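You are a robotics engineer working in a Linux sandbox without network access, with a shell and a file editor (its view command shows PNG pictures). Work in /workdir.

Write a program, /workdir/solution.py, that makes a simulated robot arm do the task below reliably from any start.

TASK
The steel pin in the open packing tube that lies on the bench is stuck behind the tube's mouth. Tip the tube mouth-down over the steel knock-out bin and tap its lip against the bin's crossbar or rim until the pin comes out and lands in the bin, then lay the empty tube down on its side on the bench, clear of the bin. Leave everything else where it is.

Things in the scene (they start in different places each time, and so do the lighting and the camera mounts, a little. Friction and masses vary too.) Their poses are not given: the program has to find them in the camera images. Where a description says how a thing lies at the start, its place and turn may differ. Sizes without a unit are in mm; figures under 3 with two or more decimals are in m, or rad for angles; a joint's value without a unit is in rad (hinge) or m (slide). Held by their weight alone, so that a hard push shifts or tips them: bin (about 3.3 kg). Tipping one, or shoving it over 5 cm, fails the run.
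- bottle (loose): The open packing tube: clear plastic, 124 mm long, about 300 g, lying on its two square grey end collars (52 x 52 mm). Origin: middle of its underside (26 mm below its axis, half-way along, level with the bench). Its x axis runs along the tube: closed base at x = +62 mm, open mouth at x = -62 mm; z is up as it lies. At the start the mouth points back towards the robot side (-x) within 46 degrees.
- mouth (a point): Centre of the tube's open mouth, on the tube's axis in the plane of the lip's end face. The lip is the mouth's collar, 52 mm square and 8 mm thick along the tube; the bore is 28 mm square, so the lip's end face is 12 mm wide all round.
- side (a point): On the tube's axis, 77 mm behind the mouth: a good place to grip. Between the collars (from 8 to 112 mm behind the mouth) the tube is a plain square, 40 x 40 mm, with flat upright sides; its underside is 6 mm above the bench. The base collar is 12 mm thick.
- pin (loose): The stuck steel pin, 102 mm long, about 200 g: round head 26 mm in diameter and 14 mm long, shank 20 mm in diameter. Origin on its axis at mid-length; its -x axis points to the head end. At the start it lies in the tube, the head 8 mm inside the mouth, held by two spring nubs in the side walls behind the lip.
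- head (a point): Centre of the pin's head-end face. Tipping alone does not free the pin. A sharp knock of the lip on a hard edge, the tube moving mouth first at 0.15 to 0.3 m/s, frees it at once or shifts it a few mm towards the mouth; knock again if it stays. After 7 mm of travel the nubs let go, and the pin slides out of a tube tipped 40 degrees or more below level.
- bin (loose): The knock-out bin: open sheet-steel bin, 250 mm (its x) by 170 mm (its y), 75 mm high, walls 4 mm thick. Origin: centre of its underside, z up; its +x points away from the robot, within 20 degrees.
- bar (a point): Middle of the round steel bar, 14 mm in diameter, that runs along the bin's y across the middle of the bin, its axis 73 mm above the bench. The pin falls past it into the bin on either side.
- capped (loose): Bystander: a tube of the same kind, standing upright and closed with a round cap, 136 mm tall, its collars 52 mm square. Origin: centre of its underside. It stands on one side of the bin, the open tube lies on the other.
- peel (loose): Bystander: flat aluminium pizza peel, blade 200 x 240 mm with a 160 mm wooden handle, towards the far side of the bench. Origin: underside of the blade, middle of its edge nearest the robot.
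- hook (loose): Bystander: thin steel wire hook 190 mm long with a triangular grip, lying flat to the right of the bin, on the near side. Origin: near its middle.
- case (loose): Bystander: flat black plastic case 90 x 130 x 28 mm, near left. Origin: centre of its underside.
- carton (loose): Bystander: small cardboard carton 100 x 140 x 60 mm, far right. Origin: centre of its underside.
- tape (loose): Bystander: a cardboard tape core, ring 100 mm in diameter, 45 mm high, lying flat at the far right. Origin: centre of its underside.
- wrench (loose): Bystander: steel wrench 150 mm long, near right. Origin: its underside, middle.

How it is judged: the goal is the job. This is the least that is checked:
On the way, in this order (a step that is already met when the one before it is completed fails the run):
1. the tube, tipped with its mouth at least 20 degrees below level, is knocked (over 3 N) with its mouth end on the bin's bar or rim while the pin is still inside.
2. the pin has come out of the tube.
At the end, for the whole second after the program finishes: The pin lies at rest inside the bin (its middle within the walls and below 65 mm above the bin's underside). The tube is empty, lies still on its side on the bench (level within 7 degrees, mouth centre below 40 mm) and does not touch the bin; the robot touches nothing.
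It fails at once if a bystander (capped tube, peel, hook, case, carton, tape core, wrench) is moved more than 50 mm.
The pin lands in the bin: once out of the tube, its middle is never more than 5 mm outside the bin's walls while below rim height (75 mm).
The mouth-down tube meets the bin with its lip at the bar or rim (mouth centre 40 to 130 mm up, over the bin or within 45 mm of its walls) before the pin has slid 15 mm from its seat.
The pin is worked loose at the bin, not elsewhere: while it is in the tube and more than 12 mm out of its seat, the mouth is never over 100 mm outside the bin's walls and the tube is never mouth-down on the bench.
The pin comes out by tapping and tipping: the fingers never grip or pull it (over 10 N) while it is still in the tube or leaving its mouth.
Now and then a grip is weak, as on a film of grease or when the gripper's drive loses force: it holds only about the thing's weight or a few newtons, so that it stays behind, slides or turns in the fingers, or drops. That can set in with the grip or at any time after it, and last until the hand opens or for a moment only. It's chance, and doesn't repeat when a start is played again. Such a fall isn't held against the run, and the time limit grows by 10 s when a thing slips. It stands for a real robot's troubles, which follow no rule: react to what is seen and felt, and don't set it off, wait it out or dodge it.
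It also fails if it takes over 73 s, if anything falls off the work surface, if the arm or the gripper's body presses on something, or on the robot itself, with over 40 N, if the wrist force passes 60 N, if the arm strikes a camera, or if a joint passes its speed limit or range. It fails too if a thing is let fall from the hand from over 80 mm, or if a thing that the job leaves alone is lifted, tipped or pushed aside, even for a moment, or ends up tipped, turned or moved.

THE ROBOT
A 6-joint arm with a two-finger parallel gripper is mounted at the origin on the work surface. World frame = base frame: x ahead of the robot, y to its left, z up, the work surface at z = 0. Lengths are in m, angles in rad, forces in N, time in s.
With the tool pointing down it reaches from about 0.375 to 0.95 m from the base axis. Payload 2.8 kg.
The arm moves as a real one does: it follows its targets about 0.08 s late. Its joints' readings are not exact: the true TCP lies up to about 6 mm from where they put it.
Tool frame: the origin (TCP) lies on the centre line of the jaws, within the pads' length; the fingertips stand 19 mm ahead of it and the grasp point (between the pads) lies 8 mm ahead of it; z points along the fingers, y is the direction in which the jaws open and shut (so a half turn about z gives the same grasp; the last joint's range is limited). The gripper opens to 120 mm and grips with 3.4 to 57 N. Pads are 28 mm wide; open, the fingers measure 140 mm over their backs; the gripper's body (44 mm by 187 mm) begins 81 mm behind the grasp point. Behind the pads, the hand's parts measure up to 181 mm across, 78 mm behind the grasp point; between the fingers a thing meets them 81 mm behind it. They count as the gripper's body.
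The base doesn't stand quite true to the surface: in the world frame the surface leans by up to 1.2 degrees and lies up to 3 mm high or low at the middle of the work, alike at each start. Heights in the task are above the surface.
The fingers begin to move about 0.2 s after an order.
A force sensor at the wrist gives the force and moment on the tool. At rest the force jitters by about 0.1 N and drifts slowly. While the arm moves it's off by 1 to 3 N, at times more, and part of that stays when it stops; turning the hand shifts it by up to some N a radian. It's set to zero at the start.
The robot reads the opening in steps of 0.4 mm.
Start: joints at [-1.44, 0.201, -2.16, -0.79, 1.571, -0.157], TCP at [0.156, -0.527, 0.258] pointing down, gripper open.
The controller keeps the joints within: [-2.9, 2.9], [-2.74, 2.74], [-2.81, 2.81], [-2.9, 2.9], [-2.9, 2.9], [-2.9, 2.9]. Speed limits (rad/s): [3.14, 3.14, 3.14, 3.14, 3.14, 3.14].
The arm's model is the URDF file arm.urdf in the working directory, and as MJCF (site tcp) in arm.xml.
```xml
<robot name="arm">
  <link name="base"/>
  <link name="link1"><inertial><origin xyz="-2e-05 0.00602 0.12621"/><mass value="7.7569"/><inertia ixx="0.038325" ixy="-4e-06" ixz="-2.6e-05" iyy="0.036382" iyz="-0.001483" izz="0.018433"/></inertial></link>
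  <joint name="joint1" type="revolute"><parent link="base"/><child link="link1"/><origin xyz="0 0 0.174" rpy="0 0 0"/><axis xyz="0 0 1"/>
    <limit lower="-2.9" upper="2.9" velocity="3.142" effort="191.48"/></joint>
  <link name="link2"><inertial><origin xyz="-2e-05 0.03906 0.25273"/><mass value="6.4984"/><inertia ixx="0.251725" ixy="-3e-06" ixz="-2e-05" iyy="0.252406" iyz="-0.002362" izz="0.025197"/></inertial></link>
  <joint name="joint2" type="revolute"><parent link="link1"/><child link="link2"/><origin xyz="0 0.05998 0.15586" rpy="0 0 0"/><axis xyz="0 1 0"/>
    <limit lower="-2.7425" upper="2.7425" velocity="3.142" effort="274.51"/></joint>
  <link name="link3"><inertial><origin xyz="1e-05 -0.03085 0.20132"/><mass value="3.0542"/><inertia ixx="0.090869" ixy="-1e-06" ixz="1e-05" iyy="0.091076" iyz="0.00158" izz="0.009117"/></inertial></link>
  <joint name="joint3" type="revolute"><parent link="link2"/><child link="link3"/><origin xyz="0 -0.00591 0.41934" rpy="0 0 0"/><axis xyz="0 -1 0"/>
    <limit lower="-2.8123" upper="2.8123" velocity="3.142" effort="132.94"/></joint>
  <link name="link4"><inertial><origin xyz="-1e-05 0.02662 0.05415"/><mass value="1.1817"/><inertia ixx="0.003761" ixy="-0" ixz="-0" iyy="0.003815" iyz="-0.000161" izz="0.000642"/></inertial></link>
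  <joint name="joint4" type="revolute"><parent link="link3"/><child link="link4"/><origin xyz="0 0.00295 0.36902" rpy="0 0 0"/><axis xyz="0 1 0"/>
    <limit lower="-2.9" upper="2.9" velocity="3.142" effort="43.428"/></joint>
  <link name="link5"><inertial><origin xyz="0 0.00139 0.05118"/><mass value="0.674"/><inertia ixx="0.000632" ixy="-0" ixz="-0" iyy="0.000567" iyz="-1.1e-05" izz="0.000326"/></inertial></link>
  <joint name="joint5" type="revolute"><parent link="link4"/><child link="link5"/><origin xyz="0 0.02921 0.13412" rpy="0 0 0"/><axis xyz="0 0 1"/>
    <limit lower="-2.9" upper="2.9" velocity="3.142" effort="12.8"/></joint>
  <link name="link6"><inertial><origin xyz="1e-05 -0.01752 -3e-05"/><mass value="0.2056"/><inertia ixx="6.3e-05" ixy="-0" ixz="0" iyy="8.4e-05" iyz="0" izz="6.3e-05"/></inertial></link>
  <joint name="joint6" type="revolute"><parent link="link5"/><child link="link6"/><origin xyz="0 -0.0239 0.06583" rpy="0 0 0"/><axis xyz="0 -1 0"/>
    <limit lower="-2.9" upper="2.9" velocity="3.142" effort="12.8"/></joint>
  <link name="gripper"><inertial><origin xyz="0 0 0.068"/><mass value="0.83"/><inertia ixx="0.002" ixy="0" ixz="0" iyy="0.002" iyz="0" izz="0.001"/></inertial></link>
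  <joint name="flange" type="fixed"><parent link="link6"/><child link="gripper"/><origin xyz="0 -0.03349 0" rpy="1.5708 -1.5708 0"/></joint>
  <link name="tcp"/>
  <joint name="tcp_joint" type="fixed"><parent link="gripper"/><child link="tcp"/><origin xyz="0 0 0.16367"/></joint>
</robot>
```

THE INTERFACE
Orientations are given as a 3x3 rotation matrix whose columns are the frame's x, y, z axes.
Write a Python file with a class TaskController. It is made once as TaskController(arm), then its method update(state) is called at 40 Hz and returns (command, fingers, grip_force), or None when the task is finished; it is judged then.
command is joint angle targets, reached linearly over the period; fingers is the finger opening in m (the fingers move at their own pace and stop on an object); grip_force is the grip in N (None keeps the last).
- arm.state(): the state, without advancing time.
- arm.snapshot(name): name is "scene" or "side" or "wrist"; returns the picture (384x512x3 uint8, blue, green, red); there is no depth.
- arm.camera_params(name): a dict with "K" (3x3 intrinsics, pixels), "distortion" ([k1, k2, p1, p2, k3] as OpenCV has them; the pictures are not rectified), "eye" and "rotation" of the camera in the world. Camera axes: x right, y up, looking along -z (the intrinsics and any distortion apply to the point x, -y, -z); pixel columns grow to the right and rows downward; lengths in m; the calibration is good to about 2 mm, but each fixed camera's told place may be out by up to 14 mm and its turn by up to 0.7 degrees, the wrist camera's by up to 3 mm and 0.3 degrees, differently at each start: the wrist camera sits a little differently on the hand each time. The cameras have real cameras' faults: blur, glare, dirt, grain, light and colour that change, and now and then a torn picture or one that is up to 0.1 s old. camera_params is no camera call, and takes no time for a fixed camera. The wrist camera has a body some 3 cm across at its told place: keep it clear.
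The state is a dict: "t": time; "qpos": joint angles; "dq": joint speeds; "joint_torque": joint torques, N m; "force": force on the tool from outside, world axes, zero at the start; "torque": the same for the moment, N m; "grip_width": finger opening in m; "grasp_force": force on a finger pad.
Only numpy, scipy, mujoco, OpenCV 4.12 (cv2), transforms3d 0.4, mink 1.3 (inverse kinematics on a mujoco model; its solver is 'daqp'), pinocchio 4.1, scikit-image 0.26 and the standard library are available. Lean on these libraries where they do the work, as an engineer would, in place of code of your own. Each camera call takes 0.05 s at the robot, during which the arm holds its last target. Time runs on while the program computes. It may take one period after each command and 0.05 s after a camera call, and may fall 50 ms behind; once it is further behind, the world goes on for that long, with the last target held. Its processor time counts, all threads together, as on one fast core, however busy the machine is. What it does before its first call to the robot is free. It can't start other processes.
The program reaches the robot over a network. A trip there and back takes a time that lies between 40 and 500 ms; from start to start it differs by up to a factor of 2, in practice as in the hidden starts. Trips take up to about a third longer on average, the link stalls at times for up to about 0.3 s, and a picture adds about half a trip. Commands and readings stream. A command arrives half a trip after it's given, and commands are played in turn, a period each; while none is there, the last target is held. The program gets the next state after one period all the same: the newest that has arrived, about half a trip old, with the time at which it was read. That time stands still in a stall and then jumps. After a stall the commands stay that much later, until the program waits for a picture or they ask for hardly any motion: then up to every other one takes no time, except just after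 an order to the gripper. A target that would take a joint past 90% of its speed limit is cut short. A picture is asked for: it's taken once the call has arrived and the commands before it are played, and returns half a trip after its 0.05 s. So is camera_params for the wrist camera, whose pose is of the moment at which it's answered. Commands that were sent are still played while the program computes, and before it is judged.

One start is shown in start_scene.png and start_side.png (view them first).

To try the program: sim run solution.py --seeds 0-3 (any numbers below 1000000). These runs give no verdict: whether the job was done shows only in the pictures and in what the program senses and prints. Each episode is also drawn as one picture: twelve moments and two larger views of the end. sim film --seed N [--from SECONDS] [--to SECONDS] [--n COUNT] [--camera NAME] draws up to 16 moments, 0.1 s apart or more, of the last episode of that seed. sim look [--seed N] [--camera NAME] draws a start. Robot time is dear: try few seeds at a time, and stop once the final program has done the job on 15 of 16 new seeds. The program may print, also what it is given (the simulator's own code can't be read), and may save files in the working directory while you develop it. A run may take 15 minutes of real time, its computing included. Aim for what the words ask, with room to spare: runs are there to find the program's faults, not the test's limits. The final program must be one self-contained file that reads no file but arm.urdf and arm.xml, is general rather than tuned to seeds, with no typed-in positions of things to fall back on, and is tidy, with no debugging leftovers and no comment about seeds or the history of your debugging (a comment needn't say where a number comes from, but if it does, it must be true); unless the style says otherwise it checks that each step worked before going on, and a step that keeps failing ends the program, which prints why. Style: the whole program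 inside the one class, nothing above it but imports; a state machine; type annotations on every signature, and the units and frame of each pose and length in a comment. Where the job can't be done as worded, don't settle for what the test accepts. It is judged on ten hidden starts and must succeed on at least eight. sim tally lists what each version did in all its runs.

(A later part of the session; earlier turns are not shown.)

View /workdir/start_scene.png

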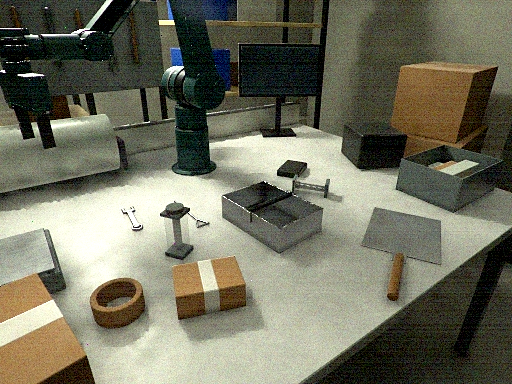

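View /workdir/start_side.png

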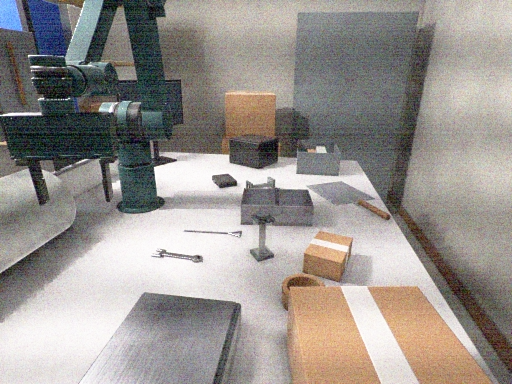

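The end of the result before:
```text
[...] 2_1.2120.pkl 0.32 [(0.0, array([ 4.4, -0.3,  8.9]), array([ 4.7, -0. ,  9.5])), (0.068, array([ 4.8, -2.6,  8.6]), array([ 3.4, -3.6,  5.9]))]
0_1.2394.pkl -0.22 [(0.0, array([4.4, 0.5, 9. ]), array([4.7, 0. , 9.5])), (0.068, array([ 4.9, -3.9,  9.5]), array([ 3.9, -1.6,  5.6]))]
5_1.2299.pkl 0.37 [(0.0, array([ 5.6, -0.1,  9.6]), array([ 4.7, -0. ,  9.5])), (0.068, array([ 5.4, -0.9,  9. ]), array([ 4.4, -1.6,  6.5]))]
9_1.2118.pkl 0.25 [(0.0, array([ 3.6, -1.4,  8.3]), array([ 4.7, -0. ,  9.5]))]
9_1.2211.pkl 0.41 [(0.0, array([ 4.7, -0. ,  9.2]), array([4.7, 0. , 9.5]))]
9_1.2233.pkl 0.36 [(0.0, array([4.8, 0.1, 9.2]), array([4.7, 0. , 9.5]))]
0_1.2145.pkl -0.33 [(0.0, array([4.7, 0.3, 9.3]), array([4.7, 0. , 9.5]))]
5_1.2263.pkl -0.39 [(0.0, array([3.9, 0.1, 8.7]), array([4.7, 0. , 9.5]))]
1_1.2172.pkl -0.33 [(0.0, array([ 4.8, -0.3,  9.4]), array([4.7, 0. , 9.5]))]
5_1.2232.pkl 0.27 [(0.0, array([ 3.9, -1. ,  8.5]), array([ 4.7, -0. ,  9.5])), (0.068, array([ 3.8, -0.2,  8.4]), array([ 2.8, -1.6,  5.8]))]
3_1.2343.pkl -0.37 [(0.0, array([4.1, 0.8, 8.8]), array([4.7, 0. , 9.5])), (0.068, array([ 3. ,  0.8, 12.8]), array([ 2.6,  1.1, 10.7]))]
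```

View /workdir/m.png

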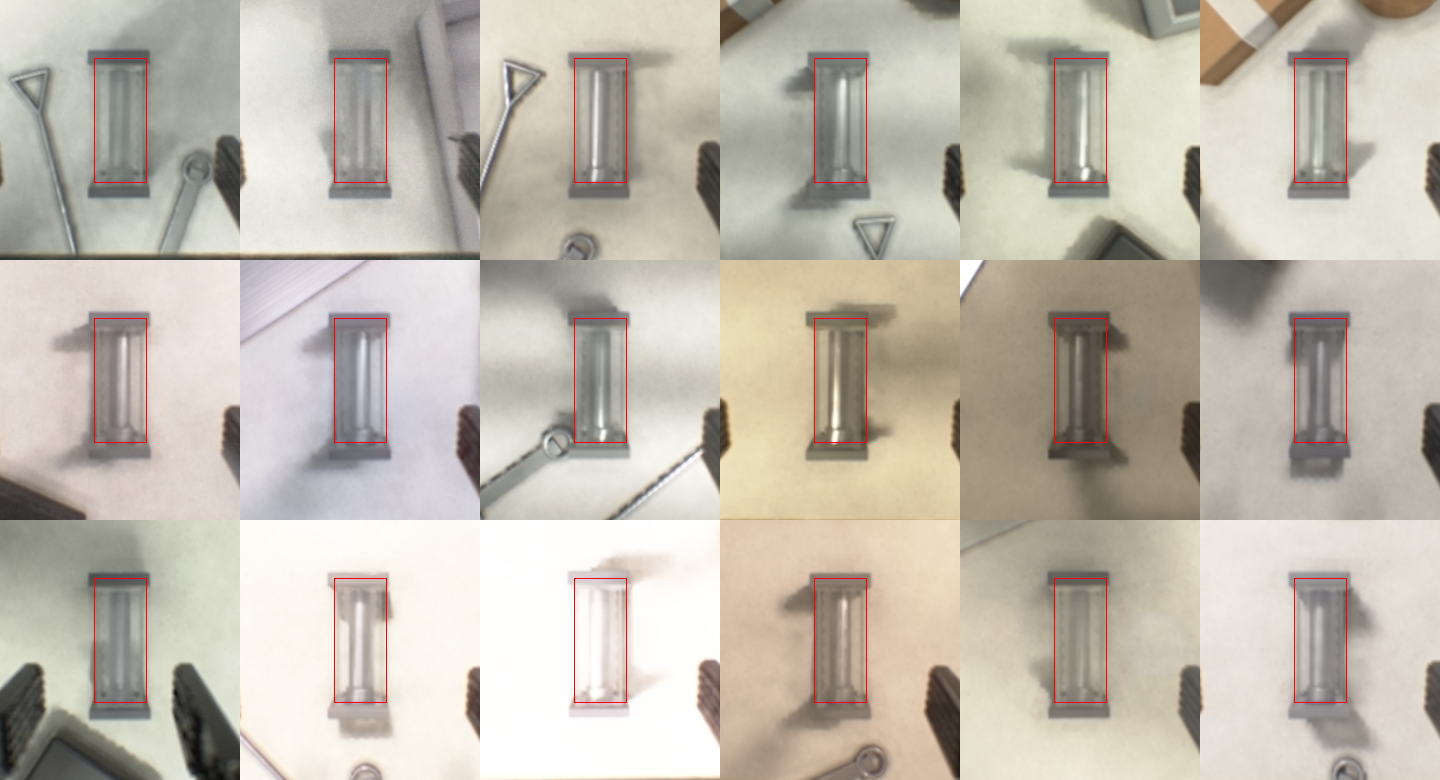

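```bash
cd /workdir; cp solution.py dev/v2.py; cat > dev/head.py <<'E'
import itertools
from typing import Any, Generator, Iterator, Optional, Sequence

import cv2
import mink
import mujoco
import numpy as np
from scipy.spatial.transform import Rotation


class TaskController:
    """Knocks the stuck pin out of the packing tube into the bin, then lays the tube down.

    States: survey -> inspect -> grasp -> lift -> tip -> knock -> lay -> verify. A poor grip leads to
    lay and a fresh grasp, a lost tube to find. Each state is a generator that yields once per control
    period and returns the name of the next.

    Units are m, rad, N and s; picture coordinates are in px. A pose is a 4x4 matrix, in the world
    frame unless its comment names another. A box is (x0, y0, z0, x1, y1, z1). Frames:
      tool    at the TCP; z along the fingers, y along the jaws, x towards the wrist camera
      camera  x right, y down, z ahead
      tube    middle of its axis; x towards the closed base, y and z normal to its sides
      bin     centre of its underside; y along the bar, z up
    """

    Array = np.ndarray
    View = dict[str, np.ndarray]
    Motion = Generator[None, None, None]
    State = Generator[None, None, str]

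    PERIOD = 0.025  # s
    MAX_VISITS = 8  # to any one state, before giving up

    # The tube: m, tube frame.
    COLLARS = np.array([[-.062, -.026, -.026, -.054, .026, .026], [.050, -.026, -.026, .062, .026, .026]])
    HALF_LENGTH, HALF_HEIGHT, WIDTH = 0.062, 0.026, 0.040
    # The bin's four walls and its bar: m, bin frame.
    BIN_SOLIDS = np.array([[-.125, -.085, 0, -.121, .085, .075], [.121, -.085, 0, .125, .085, .075],
                           [-.125, -.085, 0, .125, -.081, .075], [-.125, .081, 0, .125, .085, .075],
                           [-.006, -.085, .067, .006, .085, .079]])
    BIN_HALF_SIZE, BAR_HEIGHT, BAR_RADIUS = (0.125, 0.085), 0.073, 0.007

    GRASP_AHEAD = 0.008  # m, grasp point along the tool's z
    GRASP_ABOVE = 0.004  # m, grasp point above the tube's axis: the fingertips clear flat things
    LEAN = np.radians(20)  # rad, hand leaning over the tube's base: the wrist stays high when tipped
    OPENING, WIDE_OPEN = 0.062, 0.120  # m, jaws around the tube, and out of the camera's way
    GRIP = 30.0  # N
    CARRY_HEIGHT = 0.105  # m, world z of the carried tube's lowest corner

    TIP = np.radians(55)  # rad, mouth below level
    RUN_UP = 0.040  # m, lip to bar before a knock
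    LIP_OFFSET = 0.020  # m, tube's axis to the bar's at a knock: the middle of the lower lip
    DRAIN_OFFSET = 0.035  # m, the same while the pin slides past the bar
    FOLLOW_THROUGH = 0.005  # m, target beyond the expected contact
    KNOCK_SPEED, KNOCK_ACCELERATION = 0.22, 2.0  # m/s, m/s^2
    PIN_WEIGHT = 2.0  # N

    FOCAL, SIZE, CENTRE = 272.0, (704, 448), (352.0, 250.0)  # px, rectified wrist picture
    CELL = 0.003  # m, grid of the plan views
    WORK_AREA = (0.28, -0.52, 0.86, 0.52)  # m, world x0, y0, x1, y1
    # Doubt about a pose: m along, then rad about, the thing's own axes.
    UPRIGHT = (.02, .02, .006, .015, .015, .2)
    TUMBLED = (.02, .02, .02, .3, .3, .3)
    IN_HAND = (.015, .003, .015, .02, .2, .02)

    def __init__(self, arm: Any) -> None:
        cv2.setNumThreads(1)
        self.robot = mink.Configuration(mujoco.MjModel.from_xml_path("arm.xml"))
        self.task = mink.FrameTask("tcp", "site", 1.0, 0.3)
        self.models = {"tube": self.tube_model(), "bin": self.bin_model()}
        self.tube_points = self.models["tube"][0][:, :3]  # m, tube frame
        edges = [edge for box in self.hand_boxes(self.OPENING) for edge in self.box_edges(box)]
        self.hand_points = self.sample(edges, 0.006)[:, :3]  # m, tool frame

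        self.arm = arm
        camera = arm.camera_params("wrist")
        self.state = arm.state()
        self.q = np.array(self.state["qpos"])  # rad, joint targets
        self.fingers = self.WIDE_OPEN  # m, ordered opening
        eye = self.pose(camera["eye"], camera["rotation"] @ np.diag([1, -1, -1]))
        self.mount = np.linalg.inv(self.fk(self.q)) @ eye  # camera pose, tool frame
        pinhole = np.array([[self.FOCAL, 0, self.CENTRE[0]], [0, self.FOCAL, self.CENTRE[1]], [0, 0, 1]])
        self.maps = cv2.initUndistortRectifyMap(camera["K"], camera["distortion"], None, pinhole,
                                                self.SIZE, cv2.CV_32FC1)

        self.bin = np.eye(4)  # bin pose, once seen
        self.tube = np.eye(4)  # tube pose, as last known
        self.hold = np.eye(4)  # planned tool pose, tube frame
        self.held: Optional[np.ndarray] = None  # tube pose in the tool frame, while gripped
        self.home: Optional[np.ndarray] = None  # tube pose at a free place on the bench
        self.decoys: list[np.ndarray] = []  # m, world: places that proved not to be the tube
        self.empty_bin: dict[str, np.ndarray] = {}  # view of the bin before the first knock
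        self.tare = 0.0  # N, world z: wrist force with the hand empty
        self.full_load: Optional[float] = None  # N, weight of tube and pin
        self.contact_gap = 0.0  # m, nominal lip-to-bar gap at which they are expected to meet
        self.knocks = 0  # with the present grip
        self.pin_out = False
        self.phase = "survey"
        self.machine = self.run()

    def update(self, state: dict[str, Any]) -> Optional[tuple[Array, float, float]]:
        """One control period: joint targets (rad), opening (m) and grip (N), or None at the end."""
        self.state = state
        try:
            next(self.machine)
        except StopIteration:
            return None
        return self.q, self.fingers, self.GRIP

    def run(self) -> Motion:
        """Runs the states; losing the tube interrupts any of them."""
        visits: dict[str, int] = {}
        while self.phase not in ("done", "failed"):
            visits[self.phase] = visits.get(self.phase, 0) + 1
            if visits[self.phase] > self.MAX_VISITS:
                self.phase = self.report("failed", "this step keeps failing")
                return
            steps = getattr(self, self.phase)()
            try:
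                while self.keep_track():
                    next(steps)
                    yield
                self.phase = self.report("find", "the tube has left the fingers")
            except StopIteration as end:
                self.phase = end.value

    def keep_track(self) -> bool:
        """Follows the gripped tube; False once the jaws have shut past its width."""
        if self.held is not None:
            if self.state["grip_width"] < 0.75 * self.WIDTH:
                self.held = None
                return False
            if self.state["grip_width"] > 0.95 * self.WIDTH:
                self.tube = self.fk(self.state["qpos"]) @ self.held
        return True

    def report(self, phase: str, reason: str) -> str:
        """Prints why the machine goes to a state, and returns that state."""
        print(f"{self.state['t']:5.1f} s  {self.phase} -> {phase}: {reason}")
        return phase

    # ------------------------------------------------------------------ states

    def survey(self) -> State:
        """Finds the bin and the lying tube in three views from above the work area."""
        self.fingers = self.WIDE_OPEN
        views = []
        for y in (-0.28, 0.0, 0.28):  # m, world
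            yield from self.swing(self.pose((0.49, y, 0.36), self.downward(np.radians(7))))
            views.append((yield from self.look()))
        stances = [self.pose((0, 0, 0), self.turn("z", yaw)) for yaw in np.radians(np.arange(-24, 25, 4))]
        starts = self.candidates(views, "bin", stances, self.WORK_AREA, 1)[:4]
        self.bin, quality = self.best_fit(views, "bin", starts, self.UPRIGHT)
        if quality < 0.28:
            return self.report("survey", "no bin seen")
        self.empty_bin = self.empty_bin or views[1]

        views = [self.without_bin(view) for view in views]
        stances = [self.pose((0, 0, self.HALF_HEIGHT), self.turn("z", yaw))
                   for yaw in np.radians(np.arange(-54, 55, 6))]
        starts = [start for start in self.candidates(views, "tube", stances, self.WORK_AREA, 4)
                  if not self.over_bin(start, 0.02)
                  and all(np.linalg.norm(start[:3, 3] - decoy) > 0.04 for decoy in self.decoys)]
        if not starts:
            return self.report("survey", "no tube seen")
        self.tube, _ = self.locate(views, starts[:30], self.UPRIGHT)
        return "inspect"

    def find(self) -> State:
        """Looks for a lost tube, in any stance, around where it was last known to be."""
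        self.fingers = self.OPENING
        tool = self.fk(self.q)
        yield from self.move(self.raised(tool, max(0.0, 0.20 - tool[2, 3])))
        self.fingers = self.WIDE_OPEN
        x, y = self.tube[:2, 3]
        views = []
        for dx, dy in ((-0.09, 0.0), (0.05, -0.10), (0.05, 0.10)):  # m, world: camera from that place
            tilt = np.radians(8) - np.arctan2(dx, 0.36)
            camera = self.pose((x + dx, y + dy, 0.38), self.downward(tilt) @ self.mount[:3, :3])
            yield from self.swing(camera @ np.linalg.inv(self.mount))
            views.append((yield from self.look()))
        shifted, quality = self.fit(views, "bin", self.bin, (.01, .01, .001, .003, .003, .05))
        if quality > 0.3:
            self.bin = shifted

        views = [self.without_bin(view) for view in views]
        starts = self.candidates(views, "tube", self.resting_stances(), (x - .15, y - .15, x + .15, y + .15), 1)
        tube, quality = self.locate(views, starts[:40], self.TUMBLED)
        if quality < 0.22:
            return self.report("find", "no tube seen")
        turned = self.polish(views, tube @ self.pose((0, 0, 0), self.turn("z", np.pi)), self.TUMBLED)
        self.tube = max((tube, quality), turned,
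                        key=lambda fit: fit[1] + 0.04 * fit[0][:3, 0] @ self.tube[:3, 0])[0]
        return "verify" if self.pin_out and self.laid_down() else "inspect"

    def inspect(self) -> State:
        """Refines the tube's pose in a close view from above and one from just short of the grip."""
        spread = self.UPRIGHT if self.home is None else self.TUMBLED
        if not self.plan_grasp():
            return self.report("survey" if self.home is None else "find", "no way to grip the tube")
        heading = (self.tube @ self.hold)[:2, 1]  # along the jaws, world x and y
        above = self.pose(self.tube[:3, 3], self.turn("z", np.arctan2(heading[0], -heading[1])))
        yield from self.swing(above @ self.pose((-0.02, 0, 0.15), self.downward(np.radians(12))))
        views = [self.without_bin((yield from self.look()))]
        self.tube, _ = self.polish(views, self.tube, spread)
        self.fingers = self.OPENING
        yield from self.move(self.backed_off(self.tube @ self.hold, 0.10))
        views.append(self.without_bin((yield from self.look())))
        self.tube, quality = self.polish(views, self.tube, spread)

        if self.home is None:
            if quality < 0.31:
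                self.decoys = self.decoys[-1:] + [self.tube[:3, 3]]
                return self.report("survey", "this is not the tube")
            self.home = self.free_place(views[0])
        elif quality < 0.22:
            return self.report("find", "the tube is not here")
        return "grasp" if self.plan_grasp() else self.report("find", "no way to grip the tube")

    def grasp(self) -> State:
        """Closes the jaws on the tube's flat sides."""
        tool = self.tube @ self.hold
        yield from self.move(self.backed_off(tool, 0.08))
        self.tare = (yield from self.weigh())[2]
        if (yield from self.guarded(self.move(tool, 0.15), 12.0)):
            yield from self.settle()
            yield from self.jaws(0.0)
            if abs(self.state["grip_width"] - self.WIDTH) < 0.003:
                self.held = np.linalg.inv(self.hold)
                self.knocks = 0
                return "lift"
        yield from self.jaws(self.OPENING)
        yield from self.move(self.backed_off(tool, 0.08), 0.2)
        return self.report("find", "the jaws did not close on the tube's sides")

    def lift(self) -> State:
        """Raises the tube a little, or out of the bin, and checks that the grip holds."""
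        in_bin = self.over_bin(self.tube, 0.03)
        path = self.way_out() if in_bin else [self.raised(self.tube, 0.035)]
        for tube in path:
            if not (yield from self.guarded(self.move(tube @ np.linalg.inv(self.held), 0.15), 25.0)):
                yield from self.release()
                return self.report("find", "the tube is caught")
        load = self.tare - (yield from self.weigh())[2]
        slipped = yield from self.sight_grip()
        if self.state["grip_width"] < 0.75 * self.WIDTH:
            return "lay"
        if self.full_load is None and not slipped:
            self.full_load = load
        if in_bin and self.full_load is not None and load < self.full_load - 0.6 * self.PIN_WEIGHT:
            self.pin_out = True
        if self.pin_out:
            return "lay"
        if not in_bin and (slipped or self.state["grasp_force"] < 0.5 * self.GRIP):
            return self.report("lay", "the grip is weak")
        return "tip" if self.fit_to_knock() else self.report("lay", "this grip will not do for knocking")

    def tip(self) -> State:
        """Carries the tube over the bin and tips it, its lip facing the bar."""
        yield from self.move(self.carried(self.fk(self.q)))
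        yield from self.move(self.at_bar(self.RUN_UP, self.LIP_OFFSET))
        yield from self.sight_grip()
        return "knock" if self.fit_to_knock() else self.report("lay", "the tube slipped in the fingers")

    def knock(self) -> State:
        """Strikes the lip on the bar once, lets the pin slide out, and weighs the tube before and after."""
        ready, touch = self.at_bar(self.RUN_UP, self.LIP_OFFSET), self.at_bar(0.0, self.LIP_OFFSET)
        yield from self.move(ready)
        before = yield from self.weigh()
        end = self.contact_gap - self.FOLLOW_THROUGH
        axis, nearest = (touch @ self.held)[:3, 0], self.RUN_UP
        for _ in itertools.chain(self.strike(end), self.move(self.at_bar(0.012, self.DRAIN_OFFSET)), self.wait(0.4),
                                 self.move(self.at_bar(self.RUN_UP, self.DRAIN_OFFSET), 0.1), self.move(ready)):
            nearest = min(nearest, (self.fk(self.state["qpos"]) - touch)[:3, 3] @ axis)
            yield
        self.contact_gap = float(np.clip(nearest, -0.012, self.contact_gap))
        self.knocks += 1

        lost = (yield from self.weigh())[2] - before[2]
        self.pin_out = lost > 0.5 * self.PIN_WEIGHT
        yield from self.sight_grip()
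        if self.pin_out:
            return self.report("lay", f"the tube is {lost:.1f} N lighter")
        if not self.fit_to_knock():
            return self.report("lay", "the tube slipped in the fingers")
        return self.report("lay" if self.knocks >= 5 else "knock", "the tube is no lighter")

    def lay(self) -> State:
        """Takes the tube to the free place, lowers it until it meets the bench, and lets go."""
        if np.linalg.norm(self.tube[:2, 3] - self.home[:2, 3]) > 0.06:
            yield from self.move(self.carried(self.raised(self.fk(self.q), 0.02)))
            yield from self.move(self.carried(self.at_home()))
        yield from self.move(self.raised(self.at_home(), 0.03))
        yield from self.sight_grip()
        tool = self.at_home()
        yield from self.move(self.raised(tool, 0.007))
        hanging = (yield from self.weigh())[2]
        for height in np.arange(0.007, -0.020, -0.012 * self.PERIOD):  # m, at 12 mm/s
            if self.state["force"][2] - hanging > 3.0:
                break
            self.q = self.ik(self.raised(tool, height))
            yield
        yield from self.release()
        return "verify"

    def verify(self) -> State:
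        """Checks that the tube lies empty on the bench and that the pin is in the bin."""
        view = self.without_bin((yield from self.look()))
        tube, quality = self.polish([view], self.tube, self.TUMBLED)
        if quality < 0.3:
            return self.report("find", "the tube is not where it was left")
        self.tube = tube
        if not self.laid_down():
            return self.report("inspect", "the tube does not lie flat and clear of the bin")
        loaded = self.pin_in_tube(view)
        if loaded and not self.pin_out:
            return self.report("inspect", "the pin is still in the tube")
        self.fingers = self.WIDE_OPEN
        yield from self.move(self.raised(self.fk(self.q), 0.06))
        yield from self.swing(self.empty_bin["tool"])
        if self.pin_in_bin((yield from self.look())):
            return self.report("done", "the pin is in the bin and the tube lies on the bench")
        if self.pin_out and not loaded:
            return self.report("failed", "the tube is empty, but no pin shows in the bin")
        self.pin_out = False
        return self.report("inspect", "no pin shows in the bin")

    # ------------------------------------------------------------------ parts of states

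    def strike(self, end: float) -> Motion:
        """Drives the tube mouth first at the bar, at full speed until the lip-to-bar gap is `end` m."""
        gap, speed = self.RUN_UP, 0.0
        while gap > end:
            speed = min(self.KNOCK_SPEED, speed + self.KNOCK_ACCELERATION * self.PERIOD)
            gap = max(end, gap - speed * self.PERIOD)
            self.q = self.ik(self.at_bar(gap, self.LIP_OFFSET))
            yield
        yield from self.wait(0.05)

    def release(self) -> Motion:
        """Opens the jaws and draws the hand back."""
        self.held = None
        yield from self.jaws(self.OPENING)
        yield from self.move(self.backed_off(self.fk(self.q), 0.11), 0.3)

    def sight_grip(self) -> Generator[None, None, bool]:
        """Measures the tube's pose in the fingers; True if it has slipped."""
        view = yield from self.look()
        tube, quality = self.fit([view], "tube", view["tool"] @ self.held, self.IN_HAND)
        if quality < 0.36 and self.state["grip_width"] > 0.75 * self.WIDTH:
            slips = itertools.product(np.arange(-.036, .037, .012), (-.020, -.010, 0, .010), np.radians(range(-45, 46, 15)))
            starts = [view["tool"] @ self.held @ self.pose((x, 0, z), self.turn("y", pitch)) for x, z, pitch in slips]
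            other, better = self.best_fit([view], "tube", starts, self.IN_HAND, (14, 8, 4, 2))
            if better > max(0.3, quality + 0.08):
                tube = other
        held = np.linalg.inv(view["tool"]) @ tube
        change = np.linalg.inv(self.held) @ held
        self.held = held
        return bool(np.linalg.norm(change[:3, 3]) > 0.009 or abs(change[0, 2]) > np.radians(6))

    # ------------------------------------------------------------------ planning

    def plan_grasp(self) -> bool:
        """Picks the reachable grip that is nearest the working one and clear of bin and bench."""
        options = []
        bench = self.lowest(self.tube)
        for quarter, flip, lean, along in itertools.product(range(4), (0, 1), np.radians((20, 35, 0, -20, -35)),
                                                            (.002, -.010, .014, -.022, .026)):
            if abs(along + 0.002 + 0.022 * np.tan(lean)) + 0.014 / np.cos(lean) > 0.047:
                continue  # the fingers would meet a collar
            roll = self.pose((0, 0, 0), self.turn("x", quarter * np.pi / 2))
            hold = self.backed_off(self.pose((along, 0, self.GRASP_ABOVE),
                                             self.downward(-lean) @ self.turn("z", flip * np.pi)), self.GRASP_AHEAD)
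            tool = self.tube @ roll @ hold
            if tool[2, 2] > -0.5 or self.apply(tool, self.hand_points)[:, 2].min() < bench + 0.005:
                continue
            room = min(self.clearance(self.apply(self.backed_off(tool, back), self.hand_points)).min()
                       for back in (0.0, 0.015, 0.03, 0.05, 0.08))
            if room > 0.0015:
                cost = abs(lean - self.LEAN) + 0.6 * flip + 12 * abs(along - 0.002) + 120 * max(0.0, 0.008 - room)
                options.append((cost + 0.3 * tool[2, 2], roll, hold))
        for _, roll, hold in sorted(options, key=lambda option: option[0]):
            if self.reachable(self.tube @ roll @ hold):
                self.tube, self.hold = self.tube @ roll, hold
                return True
        return False

    def reachable(self, tool: Array) -> bool:
        """Whether the arm reaches a tool pose with its wrist well above the bench and the last joint free."""
        q = self.ik(tool)
        return bool(np.abs(self.fk(q) - tool).max() < 0.002 and abs(q[5]) < 2.1
                    and self.robot.data.body("link4").xpos[2] > 0.13)

    def way_out(self) -> list[Array]:
        """Tube poses that take it out of the bin with the least crowding: a sidestep, then straight up."""
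        points = np.vstack([self.tube_points, self.apply(np.linalg.inv(self.held), self.hand_points)])[::2]
        best, lowest_cost = self.tube, np.inf
        for ahead, aside, rise, pitch in itertools.product((0, -.015, .015, -.03, .03), (0, -.015, .015),
                                                           (.008, .025), np.radians((0, -30, 30))):
            step = self.tube @ self.pose((0, 0, 0), self.turn("y", pitch))
            step[:3, 3] += self.bin[:3, :3] @ (ahead, aside, rise + self.lowest(self.tube) - self.lowest(step))
            start, end = self.apply(self.tube, points), self.apply(step, points)
            swept = [start + u * (end - start) for u in (1 / 3, 2 / 3)] + [end + (0, 0, z) for z in np.arange(0, .085, .012)]
            crowding = np.maximum(0.0, 1 - self.clearance(np.array(swept)) / 0.008) ** 2
            cost = crowding.sum() + 30 * np.hypot(ahead, aside) + 4 * abs(pitch)
            if cost < lowest_cost:
                best, lowest_cost = step, cost
        top = self.raised(best, self.CARRY_HEIGHT - self.lowest(best))
        upright = self.pose(top[:3, 3], self.tube[:3, :3])
        return [best, top, self.raised(upright, self.CARRY_HEIGHT - self.lowest(upright))]

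    def free_place(self, view: View) -> Array:
        """Tube pose near its present one, with the least clutter around it in a view from above."""
        x, y = np.meshgrid(np.arange(-.11, .1101, .002), np.arange(-.085, .0851, .002), indexing="ij")  # m, tube frame
        ground = self.apply(self.tube, np.dstack([x, y, np.full_like(x, -self.HALF_HEIGHT)]))
        pixels = self.project(view, ground)
        slope = np.hypot(*np.gradient(np.log(self.pick(view["grey"], pixels) + 1)))
        own = np.zeros_like(view["visible"])
        cv2.fillConvexPoly(own, cv2.convexHull(self.project(view, self.apply(self.tube, self.tube_points)).astype(np.int32)), 1)
        own = self.pick(cv2.dilate(own, np.ones((9, 9), np.uint8)), pixels, cv2.INTER_NEAREST)
        clutter = np.clip(slope / 0.04 - 1, 0, 2) * (own == 0)
        clutter[self.clearance(ground) < 0.015] = 2
        cost = sum(cv2.blur(clutter, (26 + margin, 62 + margin)) for margin in (7, 13, 19))
        cost += 0.6 * np.hypot(x, y) + 1e3 * (np.maximum(np.abs(x), np.abs(y)) > 0.025)
        spot = np.unravel_index(cost.argmin(), cost.shape)
        place = self.tube @ self.pose((x[spot], y[spot], 0))
        return place @ self.pose((0, 0, 0), self.turn("x", 0.0))

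    def at_bar(self, gap: float, offset: float) -> Array:
        """Tool pose that tips the held tube, its lip `gap` m short of the bar, its axis `offset` m over it."""
        facing = self.turn("z", 0.0 if self.held[0, 0] > 0 else np.pi)
        bar = self.bin @ self.pose((0, 0, self.BAR_HEIGHT), facing @ self.turn("y", -self.TIP))
        tube = bar @ self.pose((self.BAR_RADIUS + gap + self.HALF_LENGTH, 0, offset))
        return tube @ np.linalg.inv(self.held)

    def at_home(self) -> Array:
        """Tool pose that rests the held tube on the free place, as level as the hand's lean allows."""
        tilt = np.arctan2(self.held[2, 0], abs(self.held[0, 0])) * np.sign(self.held[0, 0])
        rotation = self.home[:3, :3] @ self.downward(np.clip(tilt, -np.radians(35), np.radians(35)))
        tube = self.pose(self.home[:3, 3], rotation @ self.held[:3, :3])
        return self.raised(tube, self.home[2, 3] - self.HALF_HEIGHT - self.lowest(tube)) @ np.linalg.inv(self.held)

    def carried(self, tool: Array) -> Array:
        """The tool pose, raised if need be so that the held tube passes over the bin."""
        return self.raised(tool, max(0.0, self.CARRY_HEIGHT - self.lowest(tool @ self.held)))

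    def fit_to_knock(self) -> bool:
        """Whether the grip leaves the lip free and keeps hand and wrist clear when the tube is tipped."""
        grasp = self.apply(np.linalg.inv(self.held), np.array([0, 0, self.GRASP_AHEAD]))  # m, tube frame
        lean = -np.arcsin(self.held[2, 0])
        return bool(np.radians(5) < lean < np.radians(55) and grasp[0] > -0.028 and abs(grasp[2]) < 0.020)

    def laid_down(self) -> bool:
        """Whether the tube lies on its side on the bench, clear of the bin."""
        return bool(abs(self.tube[2, 0]) < np.radians(6) and abs(self.tube[2, 3] - self.home[2, 3]) < 0.014
                    and not self.over_bin(self.tube, 0.0)
                    and self.clearance(self.apply(self.tube, self.tube_points)).min() > 0.010)

    def over_bin(self, pose: Array, margin: float) -> bool:
        """Whether a pose's origin is over the bin or within `margin` m of its walls."""
        local = self.apply(np.linalg.inv(self.bin), pose[:3, 3])
        return bool((np.abs(local[:2]) - margin < self.BIN_HALF_SIZE).all())

    def clearance(self, points: Array) -> Array:
        """Distance (m) of world points from the bin's walls and bar."""
        local = self.apply(np.linalg.inv(self.bin), points)[..., None, :]
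        outside = np.maximum(np.maximum(self.BIN_SOLIDS[:, :3] - local, local - self.BIN_SOLIDS[:, 3:]), 0)
        return np.sqrt((outside ** 2).sum(-1).min(-1))

    def lowest(self, tube: Array) -> float:
        """World z (m) of the lowest corner of the tube at a pose."""
        return float(tube[2, 3] - np.abs(tube[2, :3]) @ (self.HALF_LENGTH, self.HALF_HEIGHT, self.HALF_HEIGHT))

    def resting_stances(self) -> list[Array]:
        """Poses over the world's origin in which a fallen tube can rest: flat, on the rim, leaning, on end."""
        headings = range(0, 360, 15)  # degrees, as are the pitches and rolls
        stances = [(yaw, 0, 0, floor) for yaw in headings[:12] for floor in (0.002, 0.078)]
        stances += itertools.product(headings, (-24, -36, -48), (-30, 0, 30), (0.003,))
        stances += [(yaw, -90, 0, 0.002) for yaw in headings[:6]]
        poses = [(self.pose((0, 0, 0), Rotation.from_euler("ZYX", stance[:3], degrees=True).as_matrix()), stance[3])
                 for stance in stances]
        return [self.raised(pose, floor - self.lowest(pose)) for pose, floor in poses]

E
python - <<'E'
s=open('dev/v2.py').read(); h=open('dev/head.py').read()
t=s[s.index("    # ------------------------------------------------------------------ motion and sensing"):]
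def rep(a,b):
    global t
    assert a in t,a
    t=t.replace(a,b)
rep('''    def wait(self, seconds: float) -> Motion:
''','''    def guarded(self, motion: Iterator[None], limit: float) -> Generator[None, None, bool]:
        """Runs a motion; if the wrist force changes by over `limit` N, stops where the arm is and returns False."""
        start = self.state["force"]
        for _ in motion:
            yield
            if np.linalg.norm(self.state["force"] - start) > limit:
                yield from self.move(self.fk(self.state["qpos"]), 0.2)
                return False
        return True

    def wait(self, seconds: float) -> Motion:
        """Holds the targets."""
''')
rep('"""Mean wrist force (N) and moment (N m) at rest, world axes."""','"""Mean wrist force (N) at rest, world axes."""')
rep('np.r_[self.state["force"], self.state["torque"]]','self.state["force"]')
rep('''    @staticmethod
    def hand_boxes''','''    def without_bin(self, view: View) -> View:
        """The view with the bin's edges masked and its walls hiding what is behind them."""
        visible = view["visible"].copy()
        points, _, _ = self.outline(view, "bin", self.bin)
        local = self.apply(np.linalg.inv(self.bin), points)
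        samples = self.models["bin"][0]
        along = samples[np.linalg.norm(local[:, None] - samples[:, :3], axis=-1).argmin(1), 3:6] @ self.bin[:3, :3].T
        ends = self.project(view, np.stack([points - 0.008 * along, points + 0.008 * along], axis=1))
        cv2.polylines(visible, np.rint(ends).astype(np.int32), False, 0, 6)
        return {**view, "visible": visible, "to_bin": np.linalg.inv(self.bin)}

    @staticmethod
    def hand_boxes''')
rep("return self.sample(edges, 0.006), self.COLLARS","edges += self.box_edges((-.062, -.014, -.014, -.054, .014, .014))\n        return self.sample(edges, 0.006), self.COLLARS")
rep("self.WALLS","self.BIN_SOLIDS[:4]")
rep('''cv2.INTER_NEAREST)[0] > 0
''','''cv2.INTER_NEAREST)[0] > 0
        if "to_bin" in view:
            keep &= ~self.hidden(self.apply(view["to_bin"], points), self.apply(view["to_bin"], view["eye"]),
                                 self.BIN_SOLIDS)
''')
rep("max(len(agreement), 40))","max(len(agreement), 50 * len(views)))")
a=t.index("    def candidates("); b=t.index("    # ------------------------------------------------------------------ geometry")
t=t[:a]+'''    def polish(self, views: list[View], tube: Array, spread: Sequence[float]) -> tuple[Array, float]:
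        """The best fit of the tube from starts around a pose, so that no neighbouring edge traps it."""
        shifts = [(0, 0, 0)] + [sign * 0.006 * axis for axis in np.eye(3) for sign in (-1, 1)]  # m, tube frame
        starts = [tube @ self.pose(shift) for shift in shifts]
        starts += [tube @ self.pose((0, 0, 0), self.turn("z", yaw)) for yaw in (-0.09, 0.09)]
        return self.best_fit(views, "tube", starts, spread, (6, 4, 3, 2, 2))

    def locate(self, views: list[View], starts: list[Array], spread: Sequence[float]) -> tuple[Array, float]:
        """Fits the tube roughly from every start, then polishes the most promising."""
        rough = sorted((self.fit(views, "tube", start, spread, (5, 3, 2)) for start in starts), key=lambda fit: -fit[1])
        return max((self.polish(views, tube, spread) for tube, _ in rough[:4]), key=lambda fit: fit[1])

    def edge_field(self, views: list[View], points: Array) -> Array:
        """Edges that the views agree on in a level grid of world points (m): strength at twice the angle."""
        field, seen = 0.0, 0.0
        for view in views:
            pixels = self.project(view, points)
            plan = np.log(self.pick(view["grey"], pixels) + 1)
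            visible = self.pick(view["visible"], pixels, cv2.INTER_NEAREST).astype(np.float32)
            slope = (cv2.Sobel(plan, -1, 1, 0) + 1j * cv2.Sobel(plan, -1, 0, 1)) / 8
            field, seen = field + visible * slope ** 2 / (np.abs(slope) ** 2 + 0.03 ** 2), seen + visible
        return field / np.maximum(seen, 1.5)

    def candidates(self, views: list[View], name: str, stances: list[Array], area: Sequence[float],
                   peaks: int) -> list[Array]:
        """Slides each stance over an area (m, world x0, y0, x1, y1); its `peaks` best places, best first."""
        samples, boxes = self.models[name]
        pad = int(np.linalg.norm(samples[:, :3], axis=1).max() / self.CELL) + 2
        x, y = np.meshgrid(*(np.arange(area[i] - pad * self.CELL, area[i + 2] + pad * self.CELL, self.CELL)
                             for i in (0, 1)))
        rows, columns = np.subtract(x.shape, 2 * pad)
        layer_step, fields, found = 0.0065, {}, []  # m between the levels searched
        for stance in stances:
            zenith = 10 * stance[2, :3]  # m, the thing's frame
            along = samples[:, 3:6]
            points = samples[:, :3] + samples[:, 6:] * self.unit(np.cross(along, zenith))
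            keep = ~self.hidden(points, zenith, boxes) & (np.abs(along @ stance[2, :3]) < 0.8)
            points, along = self.apply(stance, points[keep]), along[keep] @ stance[:3, :3].T
            cells = np.rint(points / (self.CELL, self.CELL, layer_step)).astype(int) + (pad, pad, 0)
            turns = (-np.exp(-2j * np.arctan2(along[:, 1], along[:, 0])) / len(points)).astype(np.complex64)
            score = np.zeros((rows, columns), np.complex64)
            for (column, row, level), turn in zip(cells, turns):
                if level not in fields:
                    fields[level] = self.edge_field(views, np.dstack([x, y, np.full_like(x, level * layer_step)]))
                score += turn * fields[level][row:row + rows, column:column + columns]
            score = score.real.copy()
            for _ in range(peaks):
                _, value, _, (column, row) = cv2.minMaxLoc(score)
                found.append((value, self.pose((x[0, column + pad], y[row + pad, 0], 0)) @ stance))
                cv2.circle(score, (column, row), 12, -1, -1)
        return [pose for _, pose in sorted(found, key=lambda item: -item[0])]

    def pin_in_tube(self, view: View) -> bool:
        """Whether the brightness across the clear tube is streaked by the pin."""
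        x, y = np.meshgrid(np.linspace(-.020, .025, 16), np.linspace(-.012, .012, 13), indexing="ij")  # m, tube frame
        pixels = self.project(view, self.apply(self.tube, np.dstack([x, y, np.zeros_like(x)])))
        profile = np.median(np.log(self.pick(view["grey"], pixels) + 1), axis=0)
        return bool(np.abs(np.diff(profile) - np.diff(profile).mean()).sum() > 0.17)

    def pin_in_bin(self, view: View) -> bool:
        """Whether something new lies on the bin's floor, against the first view from the same place."""
        x, y = np.meshgrid(np.arange(-.115, .116, self.CELL), np.arange(-.075, .076, self.CELL), indexing="ij")
        floor = np.dstack([x, y, np.full_like(x, 0.014)])  # m, bin frame
        details, visible = [], 1.0
        for one in (self.empty_bin, view):
            pose, _ = self.fit([one], "bin", self.bin, (.01, .01, .004, .01, .01, .05))
            pixels = self.project(one, self.apply(pose, floor))
            plan = np.log(self.pick(one["grey"], pixels) + 1)
            details.append(plan - cv2.GaussianBlur(plan, (0, 0), 6))
            visible = visible * self.pick(one["visible"], pixels, cv2.INTER_NEAREST)
        change = cv2.blur(np.abs(details[0] - details[1]) * visible, (9, 9))
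        return bool(change.max() > 0.04 + np.median(change))

'''+t[b:]
rep('''    @staticmethod
    def apply(''','''    def backed_off(self, tool: Array, distance: float) -> Array:
        """The tool pose drawn back along its fingers by `distance` m."""
        return tool @ self.pose((0, 0, -distance))

    @staticmethod
    def apply(''')
t=t[:t.index("\n    @staticmethod\n    def rectangle")]
rep("    def unit(vectors: Array) -> Array:\n",'    def unit(vectors: Array) -> Array:\n        """The vectors scaled to length 1."""\n')
h=h.replace('''        place = self.tube @ self.pose((x[spot], y[spot], 0))
        return place @ self.pose((0, 0, 0), self.turn("x", 0.0))''','''        return self.tube @ self.pose((x[spot], y[spot], 0))''')
open('solution.py','w').write(h+t)
E
cat > dev/off.py <<'E'
import sys,time; sys.path.insert(0,'dev')
from show import *
from scipy.spatial.transform import Rotation
np.set_printoptions(precision=2,suppress=True,linewidth=200)
def sh(T): return np.round(np.r_[T[:3,3]*1000,Rotation.from_matrix(T[:3,:3]).as_euler('xyz',degrees=True)],1)
ims=[]
for f in sorted(glob.glob('data/r_*'))[:18]:
    d=pickle.load(open(f,'rb')); V=lambda k:c.view(d['pics'][k]['im'],d['pics'][k]['tool'],d['pics'][k]['w'])
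    fs=[x for x in d['fits'] if len(x[0])==2]; k=fs[-1][0][1]; T=max([x for x in fs if k in x[0]],key=lambda x:x[3])[2]
    vs=[V(i) for i in range(3)];t=time.process_time()
    st=[c.pose((0,0,0),c.turn("z",y)) for y in np.radians(np.arange(-24,25,4))]
    c.bin,qb=c.best_fit(vs,'bin',c.candidates(vs,'bin',st,c.WORK_AREA,1)[:4],c.UPRIGHT); t1=time.process_time()
    vs=[c.without_bin(v) for v in vs]
    st=[c.pose((0,0,.026),c.turn("z",y)) for y in np.radians(np.arange(-54,55,6))]
    S=[s for s in c.candidates(vs,'tube',st,c.WORK_AREA,4) if not c.over_bin(s,.02)]
    near=[np.linalg.norm(s[:3,3]-T[:3,3])<.03 for s in S]
    U,q=c.locate(vs,S[:30],c.UPRIGHT); t2=time.process_time()
    _,q2=c.locate(vs,[s for s in S[:30] if np.linalg.norm(s[:3,3]-T[:3,3])>.05],c.UPRIGHT)
    cv=[c.without_bin(V(k-1)),c.without_bin(V(k))]; c.tube,q3=c.polish(cv,U,c.UPRIGHT); H=c.free_place(cv[0]); t3=time.process_time();ok=c.plan_grasp()
    print(f[-12:],sh(c.bin),f'{qb:.2f} rank',near.index(True),sh(np.linalg.inv(T)@U),f'{q:.2f} other {q2:.2f} close {q3:.2f}',sh(np.linalg.inv(T)@H)[:2],ok,sh(c.hold),f'{t1-t:.2f} {t2-t1:.2f} {time.process_time()-t3:.2f}',c.pin_in_tube(cv[1]))
    ims.append(draw(d['pics'][k-1],[('tube',H)],1.)[60:,80:400].copy())
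sheet(ims,6)
E
OMP_NUM_THREADS=1 python dev/off.py
```

View /workdir/m.png

```text
1_1.2189.pkl [491.4  -0.5  -1.3   1.1   0.2  18.4] 0.47 rank 0 [ 0.3 -0.2 -6.9  0.9  0.  -0.4] 0.39 other 0.23 close 0.45 [-0.1  1.1] True [  4.7   0.   11.5 180.   20.    0. ] 0.23 0.70 0.03 True
2_1.2166.pkl [501.2  61.    4.4   0.5   0.3  -4.6] 0.43 rank 0 [ 0.9  1.5 -1.6 -0.7 -0.1  0.9] 0.34 other 0.28 close 0.38 [-0. -1.] True [  4.7   0.   11.5 180.   20.    0. ] 0.22 0.69 0.03 True
3_1.2160.pkl [592.9  65.4  -1.1   0.9   0.3 -13.7] 0.46 rank 2 [ 3.1  1.3 -8.3  0.4  0.   0. ] 0.37 other 0.22 close 0.42 [-0.1 11.1] True [  4.7   0.   11.5 180.   20.    0. ] 0.20 0.69 0.03 True
3_1.2180.pkl [483.6  10.5  -0.3   0.5   0.6 -12.6] 0.49 rank 1 [-1.9  1.5 -4.2  0.5  0.4  0.4] 0.32 other 0.25 close 0.39 [-0.1 -7. ] True [  4.7   0.   11.5 180.   20.    0. ] 0.20 0.67 0.03 True
4_1.2062.pkl [605.9  22.9  -3.8  -0.2   0.5 -18.6] 0.46 rank 0 [ 1.  -1.1 -6.4 -0.3  0.   0.2] 0.37 other 0.27 close 0.44 [-6.1 -7. ] True [  4.7   0.   11.5 180.   20.    0. ] 0.20 0.68 0.03 True
4_1.2333.pkl [525.9  -2.   -1.5   0.7  -0.4  -9.4] 0.48 rank 1 [ 1.9 -0.7 -4.4  0.6 -0.6  0.6] 0.37 other 0.25 close 0.46 [-6. 11.] True [  4.7   0.   11.5 180.   20.    0. ] 0.19 0.65 0.03 True
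8_1.2293.pkl [657.1  53.7   0.1   0.6  -0.4  14.7] 0.48 rank 0 [ 1.4  1.8 -2.6 -1.2  0.   0.2] 0.39 other 0.24 close 0.41 [-0. -7.] True [  4.7   0.   11.5 180.   20.    0. ] 0.20 0.66 0.03 True
2_1.2120.pkl [661.7  38.2  -0.7   0.6  -0.  -18.2] 0.45 rank 0 [-1.4  1.7 -0.7 -1.3  0.2  0.5] 0.38 other 0.27 close 0.37 [ 0. -7.] True [  4.7   0.   11.5 180.   20.    0. ] 0.19 0.63 0.03 True
0_1.2394.pkl [608.   42.6  -0.5   0.5   0.1  -5.9] 0.48 rank 0 [ 0.9  0.2 -1.6 -0.2 -0.2 -0.3] 0.39 other 0.23 close 0.41 [-6. -7.] True [  4.7   0.   11.5 180.   20.    0. ] 0.20 0.67 0.03 True
5_1.2299.pkl [674.9 -86.   -0.3   0.6   0.3  -5.1] 0.39 rank 0 [ 2.4 -1.7  1.9 -2.  -0.8 -0.3] 0.39 other 0.23 close 0.43 [-5.9 12.9] True [  4.7   0.   11.5 180.   20.    0. ] 0.20 0.64 0.03 True
9_1.2118.pkl [608.9 -22.2  -1.6   0.5   0.2 -16.1] 0.50 rank 0 [ 0.8  1.3 -2.3 -0.3  0.2  0.3] 0.38 other 0.23 close 0.44 [-0. 11.] True [  4.7   0.   11.5 180.   20.    0. ] 0.19 0.65 0.03 True
9_1.2211.pkl [652.3 -44.5  -3.2   0.6  -0.1   6.6] 0.48 rank 0 [ 2.1  0.8 -1.5 -1.   0.  -0.5] 0.43 other 0.22 close 0.48 [ 0.1 -1. ] True [  4.7   0.   11.5 180.   20.    0. ] 0.20 0.62 0.03 True
9_1.2233.pkl [641.4 -17.5   1.7  -0.3   0.4   1.1] 0.44 rank 0 [ 2.   1.4 -1.5 -1.1  0.1 -0.2] 0.41 other 0.34 close 0.42 [ 2. -3.] True [  4.7   0.   11.5 180.   20.    0. ] 0.20 0.64 0.03 True
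0_1.2145.pkl [550.  145.6   0.6   0.5   0.1 -15.3] 0.50 rank 0 [-0.5 -2.3 -3.6  0.3  0.   0.8] 0.37 other 0.20 close 0.37 [-0. -1.] True [  4.7   0.   11.5 180.   20.    0. ] 0.19 0.69 0.03 True
5_1.2263.pkl [599.6  73.2  -3.2   0.9  -0.2   0.6] 0.39 rank 2 [-0.2  1.6 -2.8 -0.  -0.2  0.9] 0.32 other 0.18 close 0.36 [-0.2  1.1] True [  4.7   0.   11.5 180.   20.    0. ] 0.20 0.65 0.03 True
1_1.2172.pkl [462.  -25.2   0.6  -0.1  -0.3  -4.8] 0.49 rank 0 [ 2.7 -0.4 -8.5 -0.4  0.6 -0.2] 0.33 other 0.18 close 0.43 [-0. -7.] True [  4.7   0.   11.5 180.   20.    0. ] 0.19 0.66 0.03 True
5_1.2232.pkl [598.4 -40.    2.1   0.2   0.7   8.5] 0.38 rank 0 [ 0.8  1.1 -4.8 -0.3 -0.7  0.7] 0.31 other 0.19 close 0.38 [-0.1 -7. ] True [  4.7   0.   11.5 180.   20.    0. ] 0.19 0.66 0.03 True
3_1.2343.pkl [613.5  73.5  -1.8   0.4  -0.3  -6.7] 0.45 rank 0 [ 2.  -0.3 -3.2  0.   0.2 -0.1] 0.39 other 0.20 close 0.39 [ 0. 11.] True [  4.7   0.   11.5 180.   20.    0. ] 0.20 0.66 0.03 True
```

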